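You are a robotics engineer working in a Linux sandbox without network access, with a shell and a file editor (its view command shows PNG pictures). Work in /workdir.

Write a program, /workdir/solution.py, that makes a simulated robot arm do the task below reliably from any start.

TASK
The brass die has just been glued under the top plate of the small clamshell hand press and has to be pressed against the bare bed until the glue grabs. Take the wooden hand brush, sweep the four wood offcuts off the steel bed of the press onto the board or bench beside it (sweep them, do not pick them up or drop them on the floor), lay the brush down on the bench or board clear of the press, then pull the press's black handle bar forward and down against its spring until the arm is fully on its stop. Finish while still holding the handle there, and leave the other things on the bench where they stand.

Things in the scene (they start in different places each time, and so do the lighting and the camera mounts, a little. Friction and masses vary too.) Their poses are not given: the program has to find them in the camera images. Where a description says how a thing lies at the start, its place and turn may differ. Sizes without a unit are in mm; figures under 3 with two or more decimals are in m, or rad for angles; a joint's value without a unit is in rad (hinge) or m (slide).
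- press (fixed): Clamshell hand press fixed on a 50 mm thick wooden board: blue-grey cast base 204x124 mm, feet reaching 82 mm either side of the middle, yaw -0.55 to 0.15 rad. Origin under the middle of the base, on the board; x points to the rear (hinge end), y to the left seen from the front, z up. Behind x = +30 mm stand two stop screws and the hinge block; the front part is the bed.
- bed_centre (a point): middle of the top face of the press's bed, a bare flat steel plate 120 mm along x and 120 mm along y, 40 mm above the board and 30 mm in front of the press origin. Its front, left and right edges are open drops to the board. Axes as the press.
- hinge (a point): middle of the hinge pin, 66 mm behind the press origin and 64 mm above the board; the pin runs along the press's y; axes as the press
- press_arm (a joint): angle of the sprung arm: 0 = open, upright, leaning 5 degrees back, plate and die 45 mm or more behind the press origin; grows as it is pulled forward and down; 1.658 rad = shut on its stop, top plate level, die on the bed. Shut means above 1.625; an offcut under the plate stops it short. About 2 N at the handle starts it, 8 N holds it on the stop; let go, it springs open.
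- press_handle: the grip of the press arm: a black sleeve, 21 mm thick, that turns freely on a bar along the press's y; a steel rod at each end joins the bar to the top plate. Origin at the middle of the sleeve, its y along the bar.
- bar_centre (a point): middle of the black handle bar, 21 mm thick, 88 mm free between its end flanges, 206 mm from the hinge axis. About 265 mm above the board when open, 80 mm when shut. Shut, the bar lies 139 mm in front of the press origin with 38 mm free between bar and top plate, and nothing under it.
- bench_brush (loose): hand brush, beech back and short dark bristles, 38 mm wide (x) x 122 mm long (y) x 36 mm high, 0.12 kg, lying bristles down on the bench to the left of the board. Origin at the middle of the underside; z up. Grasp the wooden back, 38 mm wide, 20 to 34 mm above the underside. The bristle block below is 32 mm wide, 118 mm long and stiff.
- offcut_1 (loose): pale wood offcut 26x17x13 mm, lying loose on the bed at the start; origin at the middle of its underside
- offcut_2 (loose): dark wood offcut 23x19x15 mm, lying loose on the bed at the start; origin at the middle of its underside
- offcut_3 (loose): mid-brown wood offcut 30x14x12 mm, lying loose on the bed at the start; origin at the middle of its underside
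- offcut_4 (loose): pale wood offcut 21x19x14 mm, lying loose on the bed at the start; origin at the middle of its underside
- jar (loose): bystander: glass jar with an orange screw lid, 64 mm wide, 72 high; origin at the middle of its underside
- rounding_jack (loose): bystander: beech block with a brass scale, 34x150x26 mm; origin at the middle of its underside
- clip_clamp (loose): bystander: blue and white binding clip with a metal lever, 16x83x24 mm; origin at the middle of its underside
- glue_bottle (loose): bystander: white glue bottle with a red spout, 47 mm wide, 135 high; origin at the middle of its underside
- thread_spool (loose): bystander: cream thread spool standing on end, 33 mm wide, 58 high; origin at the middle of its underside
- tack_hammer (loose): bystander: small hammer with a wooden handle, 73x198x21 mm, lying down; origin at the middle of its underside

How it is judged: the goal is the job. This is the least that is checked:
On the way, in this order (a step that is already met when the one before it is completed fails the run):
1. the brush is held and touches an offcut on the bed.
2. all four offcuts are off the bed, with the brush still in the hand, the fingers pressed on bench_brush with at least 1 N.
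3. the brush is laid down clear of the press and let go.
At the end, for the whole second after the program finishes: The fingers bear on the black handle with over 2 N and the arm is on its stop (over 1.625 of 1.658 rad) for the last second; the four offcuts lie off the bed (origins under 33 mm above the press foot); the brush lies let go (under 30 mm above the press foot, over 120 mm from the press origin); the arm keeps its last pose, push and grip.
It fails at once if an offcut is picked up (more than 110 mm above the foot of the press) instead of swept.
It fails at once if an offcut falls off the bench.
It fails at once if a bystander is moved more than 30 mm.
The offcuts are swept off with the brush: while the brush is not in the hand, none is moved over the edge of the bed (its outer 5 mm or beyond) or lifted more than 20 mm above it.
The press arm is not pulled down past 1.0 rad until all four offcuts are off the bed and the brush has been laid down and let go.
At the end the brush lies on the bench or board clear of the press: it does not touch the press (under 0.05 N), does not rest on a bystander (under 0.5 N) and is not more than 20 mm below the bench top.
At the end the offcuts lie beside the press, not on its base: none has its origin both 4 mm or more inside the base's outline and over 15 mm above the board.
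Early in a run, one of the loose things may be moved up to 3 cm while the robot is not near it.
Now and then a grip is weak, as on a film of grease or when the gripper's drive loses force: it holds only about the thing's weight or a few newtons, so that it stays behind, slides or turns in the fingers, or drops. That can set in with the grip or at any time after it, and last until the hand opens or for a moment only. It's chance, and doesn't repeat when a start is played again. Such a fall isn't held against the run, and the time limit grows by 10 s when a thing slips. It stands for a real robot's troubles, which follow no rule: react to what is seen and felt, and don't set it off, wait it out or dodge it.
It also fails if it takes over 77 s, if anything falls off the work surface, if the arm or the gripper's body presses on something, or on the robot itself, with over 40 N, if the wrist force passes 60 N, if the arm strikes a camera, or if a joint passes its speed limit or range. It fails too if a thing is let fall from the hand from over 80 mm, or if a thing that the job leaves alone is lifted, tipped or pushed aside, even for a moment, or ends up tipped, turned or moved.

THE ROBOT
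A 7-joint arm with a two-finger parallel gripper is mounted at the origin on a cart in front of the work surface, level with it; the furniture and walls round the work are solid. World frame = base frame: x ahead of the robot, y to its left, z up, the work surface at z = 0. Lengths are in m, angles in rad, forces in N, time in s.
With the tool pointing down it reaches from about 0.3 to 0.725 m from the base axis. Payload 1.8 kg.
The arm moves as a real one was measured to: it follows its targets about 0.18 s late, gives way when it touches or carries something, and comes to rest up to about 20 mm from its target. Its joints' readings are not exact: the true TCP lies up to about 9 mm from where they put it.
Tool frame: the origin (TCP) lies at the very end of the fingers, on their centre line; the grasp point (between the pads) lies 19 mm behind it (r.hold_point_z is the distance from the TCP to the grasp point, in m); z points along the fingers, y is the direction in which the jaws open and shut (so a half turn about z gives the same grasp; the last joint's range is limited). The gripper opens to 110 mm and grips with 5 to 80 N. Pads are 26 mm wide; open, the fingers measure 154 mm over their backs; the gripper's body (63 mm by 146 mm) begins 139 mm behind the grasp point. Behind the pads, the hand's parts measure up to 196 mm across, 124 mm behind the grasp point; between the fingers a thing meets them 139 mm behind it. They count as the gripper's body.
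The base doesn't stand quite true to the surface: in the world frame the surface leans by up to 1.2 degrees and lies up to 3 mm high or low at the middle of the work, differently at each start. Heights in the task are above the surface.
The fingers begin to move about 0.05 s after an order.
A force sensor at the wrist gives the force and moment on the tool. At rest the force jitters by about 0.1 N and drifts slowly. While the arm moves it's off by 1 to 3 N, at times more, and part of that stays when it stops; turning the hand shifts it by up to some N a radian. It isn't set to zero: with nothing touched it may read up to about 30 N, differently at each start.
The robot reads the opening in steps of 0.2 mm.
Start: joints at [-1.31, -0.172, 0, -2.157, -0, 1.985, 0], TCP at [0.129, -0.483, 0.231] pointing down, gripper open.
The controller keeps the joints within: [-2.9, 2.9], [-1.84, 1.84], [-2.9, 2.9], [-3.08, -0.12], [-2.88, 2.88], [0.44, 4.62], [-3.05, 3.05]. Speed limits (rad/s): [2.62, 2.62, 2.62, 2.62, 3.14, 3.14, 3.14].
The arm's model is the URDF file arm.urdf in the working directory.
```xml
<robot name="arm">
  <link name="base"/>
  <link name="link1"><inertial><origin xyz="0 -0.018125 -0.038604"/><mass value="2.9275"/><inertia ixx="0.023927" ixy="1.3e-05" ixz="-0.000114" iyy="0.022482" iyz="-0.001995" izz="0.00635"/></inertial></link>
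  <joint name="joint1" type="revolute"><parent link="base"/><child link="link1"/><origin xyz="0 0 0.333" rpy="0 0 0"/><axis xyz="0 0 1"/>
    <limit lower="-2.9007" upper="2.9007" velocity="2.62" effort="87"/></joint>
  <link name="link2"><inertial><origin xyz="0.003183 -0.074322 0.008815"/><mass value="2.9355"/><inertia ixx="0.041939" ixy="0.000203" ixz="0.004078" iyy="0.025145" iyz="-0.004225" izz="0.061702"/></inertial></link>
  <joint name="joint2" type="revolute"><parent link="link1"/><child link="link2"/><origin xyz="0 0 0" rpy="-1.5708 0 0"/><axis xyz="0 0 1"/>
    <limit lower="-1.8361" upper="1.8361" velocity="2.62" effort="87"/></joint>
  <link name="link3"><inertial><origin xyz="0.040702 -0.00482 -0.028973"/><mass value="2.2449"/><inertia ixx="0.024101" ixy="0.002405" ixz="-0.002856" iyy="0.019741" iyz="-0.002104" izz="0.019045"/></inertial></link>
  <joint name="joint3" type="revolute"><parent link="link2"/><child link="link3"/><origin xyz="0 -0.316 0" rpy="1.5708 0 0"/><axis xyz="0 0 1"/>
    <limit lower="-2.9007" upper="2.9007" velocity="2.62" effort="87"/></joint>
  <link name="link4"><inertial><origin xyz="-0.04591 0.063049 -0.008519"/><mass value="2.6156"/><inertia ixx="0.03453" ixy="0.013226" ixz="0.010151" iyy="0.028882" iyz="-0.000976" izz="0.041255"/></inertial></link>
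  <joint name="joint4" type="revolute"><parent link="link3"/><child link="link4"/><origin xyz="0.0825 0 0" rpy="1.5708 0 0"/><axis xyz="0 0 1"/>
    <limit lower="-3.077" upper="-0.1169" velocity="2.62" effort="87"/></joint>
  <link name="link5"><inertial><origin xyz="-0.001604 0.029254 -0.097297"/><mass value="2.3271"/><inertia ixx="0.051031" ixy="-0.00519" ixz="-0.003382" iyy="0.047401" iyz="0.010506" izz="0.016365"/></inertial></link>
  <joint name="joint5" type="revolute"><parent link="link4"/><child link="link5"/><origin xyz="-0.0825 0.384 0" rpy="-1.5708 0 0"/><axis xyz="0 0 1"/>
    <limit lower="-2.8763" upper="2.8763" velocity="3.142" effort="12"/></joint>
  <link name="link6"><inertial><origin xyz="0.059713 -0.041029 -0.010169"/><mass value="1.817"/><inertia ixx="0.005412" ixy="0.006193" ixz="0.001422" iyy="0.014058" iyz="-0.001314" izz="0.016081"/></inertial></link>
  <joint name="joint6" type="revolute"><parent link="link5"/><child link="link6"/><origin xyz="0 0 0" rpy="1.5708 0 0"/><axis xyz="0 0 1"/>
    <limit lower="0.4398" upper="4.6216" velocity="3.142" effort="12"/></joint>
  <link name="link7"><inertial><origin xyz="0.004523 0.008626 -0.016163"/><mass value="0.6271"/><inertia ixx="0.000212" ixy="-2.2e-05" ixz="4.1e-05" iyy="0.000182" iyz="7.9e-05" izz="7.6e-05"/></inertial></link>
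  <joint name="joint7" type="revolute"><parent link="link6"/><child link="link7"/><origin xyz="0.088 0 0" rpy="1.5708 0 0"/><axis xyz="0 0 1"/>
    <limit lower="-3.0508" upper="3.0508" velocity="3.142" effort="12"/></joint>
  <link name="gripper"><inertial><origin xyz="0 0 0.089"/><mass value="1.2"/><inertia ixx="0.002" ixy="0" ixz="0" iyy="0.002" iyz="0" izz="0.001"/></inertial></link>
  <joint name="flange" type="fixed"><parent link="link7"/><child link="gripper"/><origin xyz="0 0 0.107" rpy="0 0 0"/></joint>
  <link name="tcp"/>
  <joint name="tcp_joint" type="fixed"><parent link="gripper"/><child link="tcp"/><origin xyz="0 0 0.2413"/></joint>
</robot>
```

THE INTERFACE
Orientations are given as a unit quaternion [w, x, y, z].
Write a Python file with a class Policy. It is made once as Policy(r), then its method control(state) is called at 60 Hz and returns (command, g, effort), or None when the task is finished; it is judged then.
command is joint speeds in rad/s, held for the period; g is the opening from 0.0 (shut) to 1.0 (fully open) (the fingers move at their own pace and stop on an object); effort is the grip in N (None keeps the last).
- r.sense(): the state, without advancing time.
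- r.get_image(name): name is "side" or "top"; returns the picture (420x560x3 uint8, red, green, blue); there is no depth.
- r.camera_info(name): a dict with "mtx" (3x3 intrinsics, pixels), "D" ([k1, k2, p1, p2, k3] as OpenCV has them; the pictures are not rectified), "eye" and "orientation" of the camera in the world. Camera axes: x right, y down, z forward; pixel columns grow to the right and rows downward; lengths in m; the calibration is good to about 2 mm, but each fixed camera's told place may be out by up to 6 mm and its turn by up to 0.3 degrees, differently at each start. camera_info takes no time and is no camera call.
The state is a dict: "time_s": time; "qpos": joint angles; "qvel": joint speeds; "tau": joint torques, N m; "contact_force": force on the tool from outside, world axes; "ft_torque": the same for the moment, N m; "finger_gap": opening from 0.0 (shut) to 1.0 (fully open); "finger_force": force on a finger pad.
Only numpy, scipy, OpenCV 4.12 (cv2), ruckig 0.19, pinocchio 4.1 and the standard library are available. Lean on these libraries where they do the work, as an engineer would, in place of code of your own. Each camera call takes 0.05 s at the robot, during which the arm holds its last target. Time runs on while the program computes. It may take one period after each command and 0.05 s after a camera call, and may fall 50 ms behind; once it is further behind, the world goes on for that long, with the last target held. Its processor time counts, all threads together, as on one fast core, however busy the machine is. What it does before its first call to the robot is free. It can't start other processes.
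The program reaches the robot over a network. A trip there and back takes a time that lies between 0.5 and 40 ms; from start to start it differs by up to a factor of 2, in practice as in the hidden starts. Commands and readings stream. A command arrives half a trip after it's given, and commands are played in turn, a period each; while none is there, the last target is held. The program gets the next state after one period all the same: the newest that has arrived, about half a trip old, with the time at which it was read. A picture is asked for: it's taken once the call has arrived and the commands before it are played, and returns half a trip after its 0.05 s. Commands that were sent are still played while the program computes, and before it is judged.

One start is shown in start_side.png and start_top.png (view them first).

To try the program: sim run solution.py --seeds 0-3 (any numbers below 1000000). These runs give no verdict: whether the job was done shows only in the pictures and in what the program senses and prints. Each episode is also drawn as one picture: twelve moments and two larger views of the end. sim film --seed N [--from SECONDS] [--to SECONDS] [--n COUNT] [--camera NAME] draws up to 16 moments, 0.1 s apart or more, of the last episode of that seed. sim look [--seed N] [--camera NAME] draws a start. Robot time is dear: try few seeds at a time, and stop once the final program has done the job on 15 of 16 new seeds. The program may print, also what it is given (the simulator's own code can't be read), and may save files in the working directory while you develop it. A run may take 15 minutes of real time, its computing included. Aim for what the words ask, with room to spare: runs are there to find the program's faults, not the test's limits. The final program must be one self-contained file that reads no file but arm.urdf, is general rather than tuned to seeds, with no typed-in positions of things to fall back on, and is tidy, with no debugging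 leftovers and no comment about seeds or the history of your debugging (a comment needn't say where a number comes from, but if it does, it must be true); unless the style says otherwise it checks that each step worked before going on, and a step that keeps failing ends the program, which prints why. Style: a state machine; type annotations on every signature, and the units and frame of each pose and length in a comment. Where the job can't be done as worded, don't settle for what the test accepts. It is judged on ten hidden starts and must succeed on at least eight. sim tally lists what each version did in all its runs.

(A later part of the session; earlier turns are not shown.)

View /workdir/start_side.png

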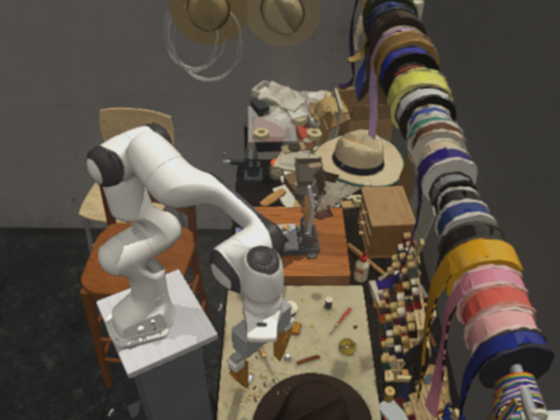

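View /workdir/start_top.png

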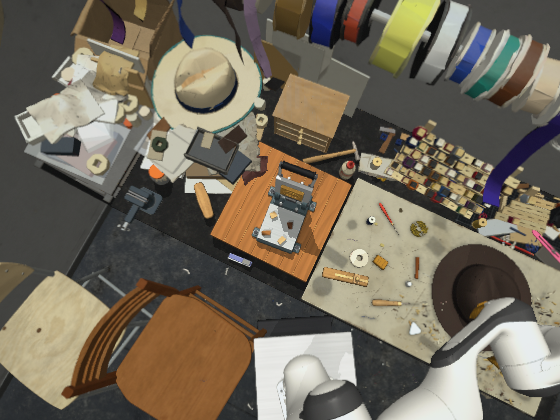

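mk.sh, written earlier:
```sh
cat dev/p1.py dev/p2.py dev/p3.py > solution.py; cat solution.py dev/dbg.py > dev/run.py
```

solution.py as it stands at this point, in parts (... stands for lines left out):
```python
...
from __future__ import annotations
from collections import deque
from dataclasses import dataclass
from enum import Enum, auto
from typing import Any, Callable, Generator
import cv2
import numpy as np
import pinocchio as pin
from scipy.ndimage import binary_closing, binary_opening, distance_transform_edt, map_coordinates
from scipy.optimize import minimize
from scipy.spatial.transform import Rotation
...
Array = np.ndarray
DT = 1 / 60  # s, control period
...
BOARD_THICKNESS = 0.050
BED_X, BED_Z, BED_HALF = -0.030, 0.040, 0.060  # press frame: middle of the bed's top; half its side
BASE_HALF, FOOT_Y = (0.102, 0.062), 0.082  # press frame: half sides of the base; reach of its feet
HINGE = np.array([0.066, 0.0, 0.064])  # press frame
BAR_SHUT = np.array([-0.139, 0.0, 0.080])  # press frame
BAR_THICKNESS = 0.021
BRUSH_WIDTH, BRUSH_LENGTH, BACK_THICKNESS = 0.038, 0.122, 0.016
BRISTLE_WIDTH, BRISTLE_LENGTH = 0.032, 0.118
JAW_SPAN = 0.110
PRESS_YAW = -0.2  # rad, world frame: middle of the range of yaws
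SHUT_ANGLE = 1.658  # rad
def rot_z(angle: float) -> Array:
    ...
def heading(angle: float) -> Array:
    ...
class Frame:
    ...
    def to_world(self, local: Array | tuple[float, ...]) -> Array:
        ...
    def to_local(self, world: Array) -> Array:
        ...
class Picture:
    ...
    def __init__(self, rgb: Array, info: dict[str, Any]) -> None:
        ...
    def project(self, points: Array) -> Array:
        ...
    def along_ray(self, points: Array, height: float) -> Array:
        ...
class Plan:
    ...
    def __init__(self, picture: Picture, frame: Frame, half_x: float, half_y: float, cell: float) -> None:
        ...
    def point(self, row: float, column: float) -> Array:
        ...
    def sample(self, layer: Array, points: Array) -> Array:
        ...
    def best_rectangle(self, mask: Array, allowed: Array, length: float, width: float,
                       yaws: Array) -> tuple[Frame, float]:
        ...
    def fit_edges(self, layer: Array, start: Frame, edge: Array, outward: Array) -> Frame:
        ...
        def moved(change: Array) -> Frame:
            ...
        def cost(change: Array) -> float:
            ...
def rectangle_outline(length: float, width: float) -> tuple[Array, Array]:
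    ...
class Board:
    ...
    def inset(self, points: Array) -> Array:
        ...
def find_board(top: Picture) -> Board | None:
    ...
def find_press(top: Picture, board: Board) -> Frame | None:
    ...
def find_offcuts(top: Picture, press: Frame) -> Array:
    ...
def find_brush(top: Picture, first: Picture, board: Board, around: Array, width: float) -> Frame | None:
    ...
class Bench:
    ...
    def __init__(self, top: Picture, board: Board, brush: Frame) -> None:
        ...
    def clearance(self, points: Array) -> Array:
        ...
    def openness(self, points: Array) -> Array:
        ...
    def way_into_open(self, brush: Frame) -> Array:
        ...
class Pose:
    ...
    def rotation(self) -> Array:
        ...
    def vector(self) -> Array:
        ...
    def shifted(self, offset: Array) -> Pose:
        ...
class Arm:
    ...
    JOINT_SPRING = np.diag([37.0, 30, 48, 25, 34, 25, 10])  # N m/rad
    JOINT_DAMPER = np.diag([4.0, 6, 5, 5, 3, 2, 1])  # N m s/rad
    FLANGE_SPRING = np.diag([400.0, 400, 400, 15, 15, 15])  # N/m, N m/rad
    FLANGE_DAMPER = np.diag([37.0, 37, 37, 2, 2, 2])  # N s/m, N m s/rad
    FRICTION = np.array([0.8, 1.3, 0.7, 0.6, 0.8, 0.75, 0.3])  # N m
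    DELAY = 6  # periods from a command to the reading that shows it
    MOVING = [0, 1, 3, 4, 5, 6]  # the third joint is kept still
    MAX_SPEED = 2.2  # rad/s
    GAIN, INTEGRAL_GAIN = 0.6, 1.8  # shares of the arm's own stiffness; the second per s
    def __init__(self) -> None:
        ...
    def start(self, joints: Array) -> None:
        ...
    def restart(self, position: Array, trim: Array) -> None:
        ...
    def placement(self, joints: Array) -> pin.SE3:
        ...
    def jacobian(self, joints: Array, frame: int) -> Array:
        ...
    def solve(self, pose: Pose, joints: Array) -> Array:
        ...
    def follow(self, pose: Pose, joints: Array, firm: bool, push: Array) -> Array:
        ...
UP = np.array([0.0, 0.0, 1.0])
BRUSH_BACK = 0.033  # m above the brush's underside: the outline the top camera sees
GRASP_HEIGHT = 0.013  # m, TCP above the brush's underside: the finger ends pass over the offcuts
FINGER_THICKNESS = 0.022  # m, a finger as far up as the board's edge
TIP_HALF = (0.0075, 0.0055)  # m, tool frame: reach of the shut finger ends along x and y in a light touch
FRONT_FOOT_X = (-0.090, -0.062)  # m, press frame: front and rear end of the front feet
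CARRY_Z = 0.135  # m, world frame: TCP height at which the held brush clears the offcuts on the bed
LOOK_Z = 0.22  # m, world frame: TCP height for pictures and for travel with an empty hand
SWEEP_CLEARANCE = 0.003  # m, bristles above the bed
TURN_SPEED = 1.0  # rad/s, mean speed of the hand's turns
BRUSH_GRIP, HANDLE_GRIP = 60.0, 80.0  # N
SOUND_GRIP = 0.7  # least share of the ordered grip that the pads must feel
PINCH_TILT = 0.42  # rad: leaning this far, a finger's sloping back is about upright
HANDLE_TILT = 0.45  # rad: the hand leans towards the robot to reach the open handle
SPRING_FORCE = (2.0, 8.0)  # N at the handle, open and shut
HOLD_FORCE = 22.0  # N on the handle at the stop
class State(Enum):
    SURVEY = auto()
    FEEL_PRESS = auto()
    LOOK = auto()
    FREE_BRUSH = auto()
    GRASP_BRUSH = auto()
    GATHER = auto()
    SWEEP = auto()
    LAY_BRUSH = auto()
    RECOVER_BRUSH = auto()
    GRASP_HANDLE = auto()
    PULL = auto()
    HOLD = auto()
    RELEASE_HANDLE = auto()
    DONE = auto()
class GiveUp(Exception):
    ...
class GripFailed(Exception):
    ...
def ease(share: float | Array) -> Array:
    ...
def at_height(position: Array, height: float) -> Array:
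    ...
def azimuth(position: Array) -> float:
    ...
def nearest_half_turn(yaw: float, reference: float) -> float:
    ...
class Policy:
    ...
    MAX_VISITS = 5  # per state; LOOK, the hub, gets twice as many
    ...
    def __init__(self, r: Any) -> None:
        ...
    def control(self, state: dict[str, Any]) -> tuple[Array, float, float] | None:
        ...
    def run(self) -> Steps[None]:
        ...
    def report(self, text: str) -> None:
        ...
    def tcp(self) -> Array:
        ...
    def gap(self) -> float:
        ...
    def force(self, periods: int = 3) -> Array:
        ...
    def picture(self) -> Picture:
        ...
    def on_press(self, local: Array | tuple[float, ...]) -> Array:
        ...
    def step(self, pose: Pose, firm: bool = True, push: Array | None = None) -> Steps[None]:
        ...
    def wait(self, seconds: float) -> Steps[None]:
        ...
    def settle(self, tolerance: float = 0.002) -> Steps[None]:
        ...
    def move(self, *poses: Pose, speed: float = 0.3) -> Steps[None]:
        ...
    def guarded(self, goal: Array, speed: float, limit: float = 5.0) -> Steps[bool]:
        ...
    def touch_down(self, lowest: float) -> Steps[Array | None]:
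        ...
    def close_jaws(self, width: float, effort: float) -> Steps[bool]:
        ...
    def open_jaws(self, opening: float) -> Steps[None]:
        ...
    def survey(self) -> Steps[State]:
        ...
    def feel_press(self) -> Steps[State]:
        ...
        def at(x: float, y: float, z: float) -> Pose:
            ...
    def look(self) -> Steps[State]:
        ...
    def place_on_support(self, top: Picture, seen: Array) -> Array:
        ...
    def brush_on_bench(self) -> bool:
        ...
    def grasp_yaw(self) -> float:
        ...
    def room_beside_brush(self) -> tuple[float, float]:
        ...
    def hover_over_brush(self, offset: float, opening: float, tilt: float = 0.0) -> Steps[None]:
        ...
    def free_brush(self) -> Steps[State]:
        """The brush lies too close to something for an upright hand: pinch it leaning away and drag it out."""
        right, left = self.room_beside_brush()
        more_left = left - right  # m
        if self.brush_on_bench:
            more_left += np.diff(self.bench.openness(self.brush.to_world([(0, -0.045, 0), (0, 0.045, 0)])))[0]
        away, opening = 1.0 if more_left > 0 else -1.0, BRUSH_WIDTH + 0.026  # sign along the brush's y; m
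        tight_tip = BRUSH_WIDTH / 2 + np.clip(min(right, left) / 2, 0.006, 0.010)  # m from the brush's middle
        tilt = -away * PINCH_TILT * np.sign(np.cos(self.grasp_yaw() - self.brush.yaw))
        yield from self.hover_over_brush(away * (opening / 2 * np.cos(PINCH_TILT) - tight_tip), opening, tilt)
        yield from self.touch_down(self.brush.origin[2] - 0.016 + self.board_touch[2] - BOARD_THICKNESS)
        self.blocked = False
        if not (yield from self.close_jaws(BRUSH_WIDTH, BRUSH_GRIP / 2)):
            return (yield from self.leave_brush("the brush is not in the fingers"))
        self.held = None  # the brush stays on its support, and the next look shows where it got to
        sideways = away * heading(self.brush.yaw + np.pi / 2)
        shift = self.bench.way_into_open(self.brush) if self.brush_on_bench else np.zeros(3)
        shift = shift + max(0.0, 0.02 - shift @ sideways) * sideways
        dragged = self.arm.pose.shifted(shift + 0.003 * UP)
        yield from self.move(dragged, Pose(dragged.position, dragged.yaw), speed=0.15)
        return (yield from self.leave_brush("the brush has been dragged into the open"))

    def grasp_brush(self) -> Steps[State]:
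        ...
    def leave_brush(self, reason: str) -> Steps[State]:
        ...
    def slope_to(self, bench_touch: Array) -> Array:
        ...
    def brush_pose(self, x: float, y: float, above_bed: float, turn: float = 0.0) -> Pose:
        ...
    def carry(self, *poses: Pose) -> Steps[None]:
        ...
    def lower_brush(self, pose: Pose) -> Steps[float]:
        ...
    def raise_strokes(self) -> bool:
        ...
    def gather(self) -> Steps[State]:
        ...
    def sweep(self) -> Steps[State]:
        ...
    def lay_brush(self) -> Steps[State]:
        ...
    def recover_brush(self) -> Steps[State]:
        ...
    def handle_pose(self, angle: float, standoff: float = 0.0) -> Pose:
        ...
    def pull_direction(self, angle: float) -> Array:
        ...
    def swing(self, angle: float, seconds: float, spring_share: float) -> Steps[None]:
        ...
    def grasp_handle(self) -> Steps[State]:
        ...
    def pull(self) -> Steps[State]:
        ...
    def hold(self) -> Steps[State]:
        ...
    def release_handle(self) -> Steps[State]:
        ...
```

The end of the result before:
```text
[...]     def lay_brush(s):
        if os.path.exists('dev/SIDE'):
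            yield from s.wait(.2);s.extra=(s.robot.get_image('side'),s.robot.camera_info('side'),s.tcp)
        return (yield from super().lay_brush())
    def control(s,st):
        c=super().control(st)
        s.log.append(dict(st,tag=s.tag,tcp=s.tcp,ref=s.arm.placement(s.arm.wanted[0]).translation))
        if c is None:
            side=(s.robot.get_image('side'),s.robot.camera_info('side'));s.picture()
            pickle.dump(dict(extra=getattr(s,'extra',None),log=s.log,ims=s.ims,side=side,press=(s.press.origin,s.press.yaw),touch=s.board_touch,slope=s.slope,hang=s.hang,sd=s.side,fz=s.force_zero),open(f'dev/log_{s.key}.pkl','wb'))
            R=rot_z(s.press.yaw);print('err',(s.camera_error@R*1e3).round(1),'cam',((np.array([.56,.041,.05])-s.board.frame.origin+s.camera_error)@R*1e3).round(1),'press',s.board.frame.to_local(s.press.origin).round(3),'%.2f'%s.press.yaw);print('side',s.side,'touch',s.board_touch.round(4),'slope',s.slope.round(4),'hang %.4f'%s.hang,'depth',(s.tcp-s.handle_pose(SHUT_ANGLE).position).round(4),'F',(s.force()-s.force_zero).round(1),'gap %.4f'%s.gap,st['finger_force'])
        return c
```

```bash
cd /workdir && sed -n 298,402p dev/p3.py; cat dev/out_204; sim tally --help 2>&1 | head -20
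```

```text
        # m, press frame: y clear of the feet, x of the front foot, x clear of the base
        outside, foot_x, front = FOOT_Y + 0.026, float(np.mean(FRONT_FOOT_X)), -BASE_HALF[0] - 0.032
        detour = [at(-0.08, 0.0, 0.13)] if self.side > 0 else []
        yield from self.move(*detour, at(-0.035, outside, 0.12), at(-0.035, outside, 0.022), speed=0.4)
        yield from self.settle(0.005)
        touch = yield from self.touch_down(BOARD_THICKNESS - 0.025)
        felt = []  # m, press frame: TCP against the foot, then against the front of the base
        if touch is not None and abs(touch[2] - BOARD_THICKNESS) < 0.018:
            self.board_touch = touch
            probes = (([at(-0.035, outside, 0.004), at(foot_x, outside, 0.004)], at(foot_x, FOOT_Y - 0.025, 0.004)),
                      ([at(foot_x, outside, 0.012), at(front, outside - 0.01, 0.016), at(front, 0.04, 0.016)],
                       at(-BASE_HALF[0] + 0.025, 0.04, 0.016)))
            for route, goal in probes:
                yield from self.move(*route)
                yield from self.settle(0.003)
                if (yield from self.guarded(goal.position, 0.04, limit=4.5)):
                    felt.append(self.press.to_local(self.tcp))
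            yield from self.move(at(front + 0.008, 0.04, 0.07))
        error = np.full(3, np.inf)  # m, press frame
        if len(felt) == 2:
            error = np.array([felt[1][0] + BASE_HALF[0] + TIP_HALF[0],
                              felt[0][1] - self.side * (FOOT_Y + TIP_HALF[1]), 0.0])
        if np.abs(error).max() > 0.02:
            self.report("the press was not felt where it was seen")
            yield from self.move(Pose(at_height(self.arm.pose.position, LOOK_Z), self.press.yaw))
            return State.FEEL_PRESS
        self.camera_error = rot_z(self.press.yaw) @ error
        for position in (self.first.eye, self.board.frame.origin, self.press.origin, self.brush.origin):
            position += self.camera_error
        self.bench = Bench(self.first, self.board, self.brush)
        return State.LOOK

    def look(self) -> Steps[State]:
        """From where the arm hides neither, see where the brush lies and what is on the bed; decide what is next."""
        bearing = max(azimuth(self.brush_hint) + 0.2, azimuth(self.press.to_world((BED_X, 0, 0))) + 0.6)
        self.opening = BRUSH_WIDTH + 0.032
        route = [Pose(0.56 * heading(bearing) + LOOK_Z * UP, self.grasp_yaw())]
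        x, y, _ = self.press.to_local(self.tcp)
        if y < 0 and x > -0.08:  # keep well in front of the raised press arm
            route.insert(0, Pose(at_height(self.press.to_world((-0.08, 0.0, 0.0)), LOOK_Z), self.arm.pose.yaw))
        yield from self.move(*route, speed=0.4)
        yield from self.wait(0.2)
        top = self.picture()
        self.offcuts = find_offcuts(top, self.press)
        places = (self.brush_hint, self.brush.origin, self.board.frame.origin)
        sightings = (find_brush(top, self.first, self.board, at_height(place, BRUSH_BACK), width)
                     for width in (BRUSH_WIDTH, BACK_THICKNESS) for place in places)  # upright, or on its side
        brush = next(filter(None, sightings), None)
        if brush is None:
            self.report("the brush is not to be seen")
            return State.LOOK
        self.brush = Frame(self.place_on_support(top, brush.origin), brush.yaw)
        self.brush_hint = self.brush.origin
        if self.laid and self.brush_on_bench and not len(self.offcuts):
            return State.GRASP_HANDLE
        cramped = self.blocked or min(self.room_beside_brush()) < FINGER_THICKNESS + 0.010
        return State.FREE_BRUSH if cramped else State.GRASP_BRUSH

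    def place_on_support(self, top: Picture, seen: Array) -> Array:
        """The brush's back (m, world frame) on the line of sight through a point: over bed, board or bench."""
        on_bed = top.along_ray(seen, BOARD_THICKNESS + BED_Z + BRUSH_BACK)
        if np.abs(self.press.to_local(on_bed)[:2] - (BED_X, 0)).max() < BED_HALF:
            return on_bed
        on_board = top.along_ray(seen, BOARD_THICKNESS + BRUSH_BACK)
        return on_board if self.board.inset(on_board) > 0 else seen

    # ---- states: the brush

    @property
    def brush_on_bench(self) -> bool:
        return bool(self.brush.origin[2] < BOARD_THICKNESS)

    def grasp_yaw(self) -> float:
        """The tool yaw (rad) along the brush from which both strokes are the shortest turn away."""
        return nearest_half_turn(self.brush.yaw, self.press.yaw + np.pi / 4)

    def room_beside_brush(self) -> tuple[float, float]:
        """Free width (m) to the right and left of the brush's middle, up to the press, the board or clutter."""
        steps, across = np.arange(0, 0.07, 0.002), heading(self.brush.yaw + np.pi / 2)
        rooms = []
        for sign in (-1, 1):
            flank = self.brush.to_world([[(x, sign * (BRUSH_WIDTH / 2 + y), 0) for x in (-0.014, 0.014)]
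                                         for y in steps])  # m, world frame: under a finger's two edges
            blocked = (np.abs(self.press.to_local(flank)[..., :2]) < BASE_HALF).all(-1)
            blocked &= self.brush.origin[2] < BOARD_THICKNESS + BED_Z
            if self.brush_on_bench:
                # Clutter is mapped with the flat paper round it, which leaves the fingers their room.
                blocked |= self.board.inset(flank) > 0
                cluttered = self.bench.clearance(flank - sign * FINGER_THICKNESS * across) < 0
                blocked |= cluttered & (steps >= FINGER_THICKNESS)[:, None]
            rooms.append(float(np.min(steps[blocked.any(1)], initial=steps[-1])))
        return rooms[0], rooms[1]

    def hover_over_brush(self, offset: float, opening: float, tilt: float = 0.0) -> Steps[None]:
        """Bring the jaws, at an opening (m) and a tilt (rad), over a point offset (m) to the brush's left."""
        spot, self.opening = self.brush.to_world((0, offset, 0.05)), opening
        high = at_height(spot, max(spot[2] + 0.02, CARRY_Z))
        yield from self.move(Pose(high, self.grasp_yaw(), tilt), Pose(spot, self.grasp_yaw(), tilt))
        yield from self.settle(0.003)

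    def free_brush(self) -> Steps[State]:
        """The brush lies too close to something for an upright hand: pinch it leaning away and drag it out."""
        right, left = self.room_beside_brush()
        more_left = left - right  # m
        if self.brush_on_bench:
seed 204: ran (51.17 s, 0.23 s of it while the program computed)
  peaks (forces smoothed over 0.04 s; joint_speed as a share of its limit): {'wrist_N': 22.71, 'joint_speed': 0.69}
  printed:
    key 25137
      8.6 s  LOOK
     16.3 s  the brush has been dragged into the open
     17.4 s  LOOK
     28.7 s  SWEEP
     39.0 s  LOOK
     44.5 s  PULL
     49.7 s  done: the press is held shut
    err [-0.7  2.3  0. ] cam [-7.7  1.8  0. ] press [-0.043 -0.039 -0.   ] -0.54
    side -1.0 touch [ 0.4224 -0.0508  0.0531] slope [0.0046 0.0104 0.    ] hang 0.0132 depth [ 0.0018  0.0025 -0.0044] F [ 5.3  4.6 21.2] gap 0.0169 79.99962810077704
seed 204 drawn, picture: /workdir/pics/film_54_204.png
1 run
usage: sim tally [-h] [program]

positional arguments:
  program

options:
  -h, --help  show this help message and exit
```

```bash
cd /workdir && python3 - <<'E'
s=open('dev/p3.py').read()
def rep(a,b):
    global s
    assert s.count(a)==1,a
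    s=s.replace(a,b)
rep("""        cramped = self.blocked or min(self.room_beside_brush()) < FINGER_THICKNESS + 0.010
        return State.FREE_BRUSH if cramped else State.GRASP_BRUSH""","""        tight, roomy = sorted(self.room_beside_brush())  # m; a leaning hand needs one roomy side
        cramped = tight < FINGER_THICKNESS + 0.010 and roomy > 0.060
        return State.FREE_BRUSH if cramped or self.blocked else State.GRASP_BRUSH""")
rep("azimuth(self.brush_hint) + 0.2,","azimuth(self.brush_hint) + 0.26,")
rep("""        yield from self.move(dragged, Pose(dragged.position, dragged.yaw), speed=0.15)
""","""        yield from self.move(dragged, Pose(dragged.position, dragged.yaw), speed=0.15)
        yield from self.settle(0.003)
        self.brush_hint = self.brush.origin + shift
""")
open('dev/p3.py','w').write(s)
E
sh dev/mk.sh; awk 'length>120' solution.py; rm -f dev/out_*; seq 300 303 | xargs -P4 -I{} sh -c "sim run solution.py --seeds {} > dev/out_{} 2>&1"; cat dev/out_30[0-3]
```

```text
seed 300: stopped at 77.00 s: out of time (77.0 s, 0.18 s of it while the program computed)
  peaks (forces smoothed over 0.04 s; joint_speed as a share of its limit): {'wrist_N': 11.98, 'joint_speed': 0.68}
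  printed:
      0.0 s  SURVEY
      0.1 s  FEEL_PRESS
      9.1 s  LOOK
     10.9 s  GRASP_BRUSH
     15.7 s  GATHER
     20.4 s  SWEEP
     25.0 s  LAY_BRUSH
     30.4 s  LOOK
     31.8 s  GRASP_BRUSH
     36.6 s  SWEEP
     41.5 s  LAY_BRUSH
     47.0 s  LOOK
     48.4 s  GRASP_BRUSH
     53.2 s  SWEEP
     58.1 s  LAY_BRUSH
     63.5 s  LOOK
     64.9 s  GRASP_BRUSH
     69.7 s  SWEEP
     74.6 s  LAY_BRUSH
seed 300 drawn, picture: /workdir/pics/film_58_300.png
1 run
seed 301: ran (44.43 s, 0.13 s of it while the program computed)
  peaks (forces smoothed over 0.04 s; joint_speed as a share of its limit): {'wrist_N': 22.68, 'joint_speed': 0.56}
  printed:
      0.0 s  SURVEY
      0.1 s  FEEL_PRESS
      9.2 s  LOOK
     11.4 s  GRASP_BRUSH
     16.6 s  GATHER
     22.2 s  SWEEP
     26.6 s  LAY_BRUSH
     32.2 s  LOOK
     33.6 s  GRASP_HANDLE
     38.0 s  PULL
     41.8 s  HOLD
     43.1 s  done: the press is held shut
seed 301 drawn, picture: /workdir/pics/film_55_301.png
1 run
seed 302: ran (41.83 s, 0.12 s of it while the program computed)
  peaks (forces smoothed over 0.04 s; joint_speed as a share of its limit): {'wrist_N': 22.46, 'joint_speed': 0.63}
  printed:
      0.0 s  SURVEY
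      0.1 s  FEEL_PRESS
      8.5 s  LOOK
     10.2 s  GRASP_BRUSH
     15.3 s  GATHER
     20.0 s  SWEEP
     24.4 s  LAY_BRUSH
     29.7 s  LOOK
     31.1 s  GRASP_HANDLE
     35.4 s  PULL
     39.2 s  HOLD
     40.5 s  done: the press is held shut
seed 302 drawn, picture: /workdir/pics/film_56_302.png
1 run
seed 303: ran (50.85 s, 0.14 s of it while the program computed)
  peaks (forces smoothed over 0.04 s; joint_speed as a share of its limit): {'wrist_N': 21.63, 'joint_speed': 0.67}
  printed:
      0.0 s  SURVEY
      0.1 s  FEEL_PRESS
      8.6 s  LOOK
     10.2 s  FREE_BRUSH
     16.4 s  the brush has been dragged into the open
     17.5 s  LOOK
     18.9 s  GRASP_BRUSH
     23.6 s  GATHER
     28.9 s  SWEEP
     33.3 s  LAY_BRUSH
     38.6 s  LOOK
     40.0 s  GRASP_HANDLE
     44.5 s  PULL
     48.3 s  HOLD
     49.5 s  done: the press is held shut
seed 303 drawn, picture: /workdir/pics/film_57_303.png
1 run
```

View /workdir/pics/film_58_300.png

```bash
cd /workdir && sim film --seed 300 --from 31.7 --to 31.8 --n 1 --camera top; sim film --seed 300 --from 31.7 --to 31.8 --n 1 --camera side
```

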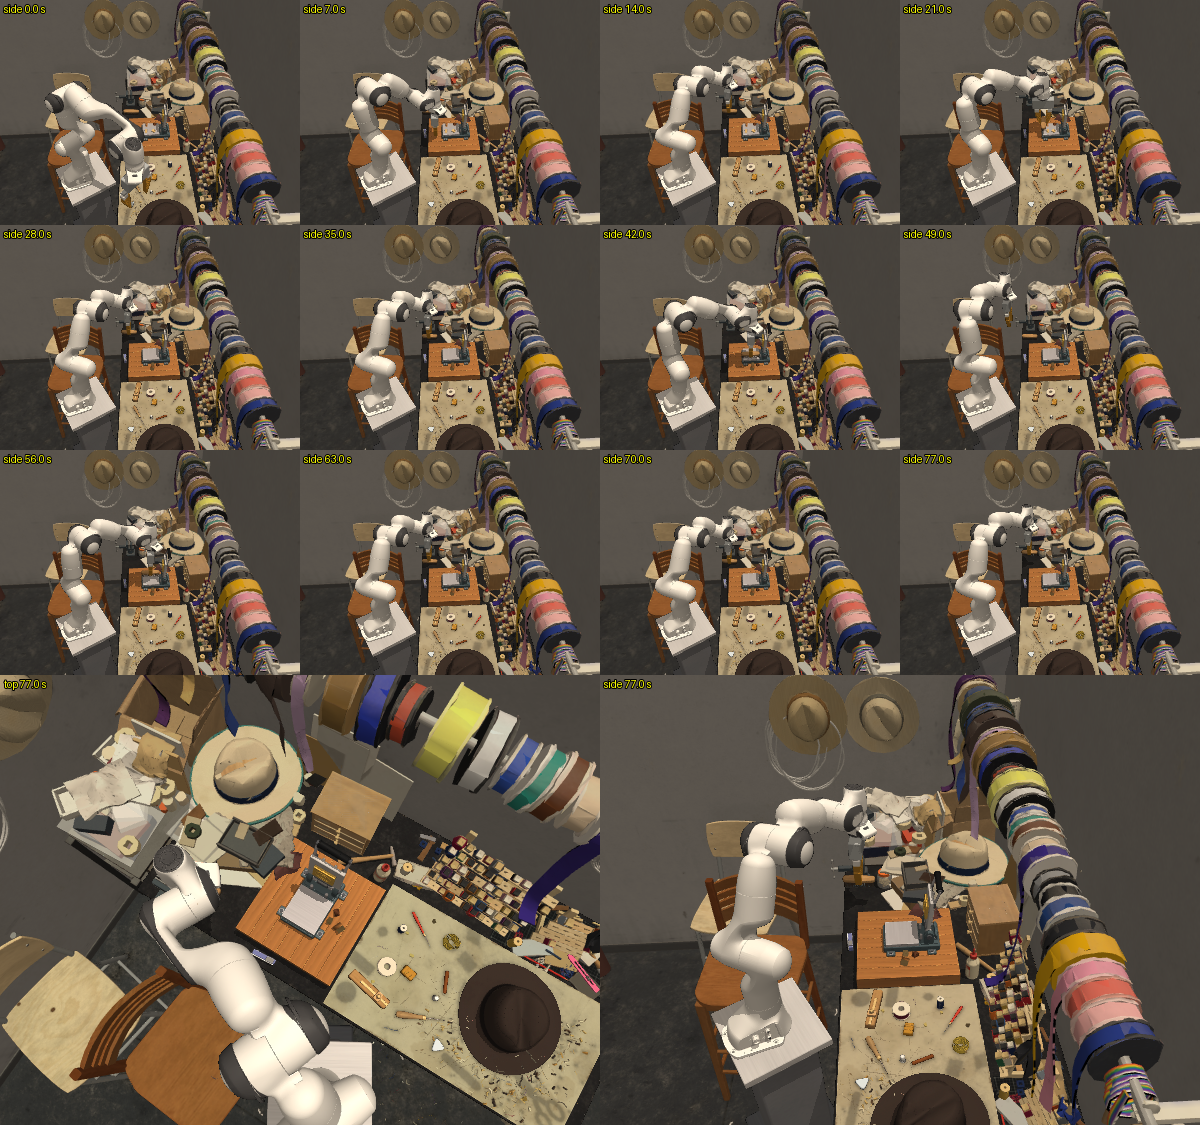

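```text
picture: /workdir/pics/part_3_300.png
picture: /workdir/pics/part_4_300.png
```

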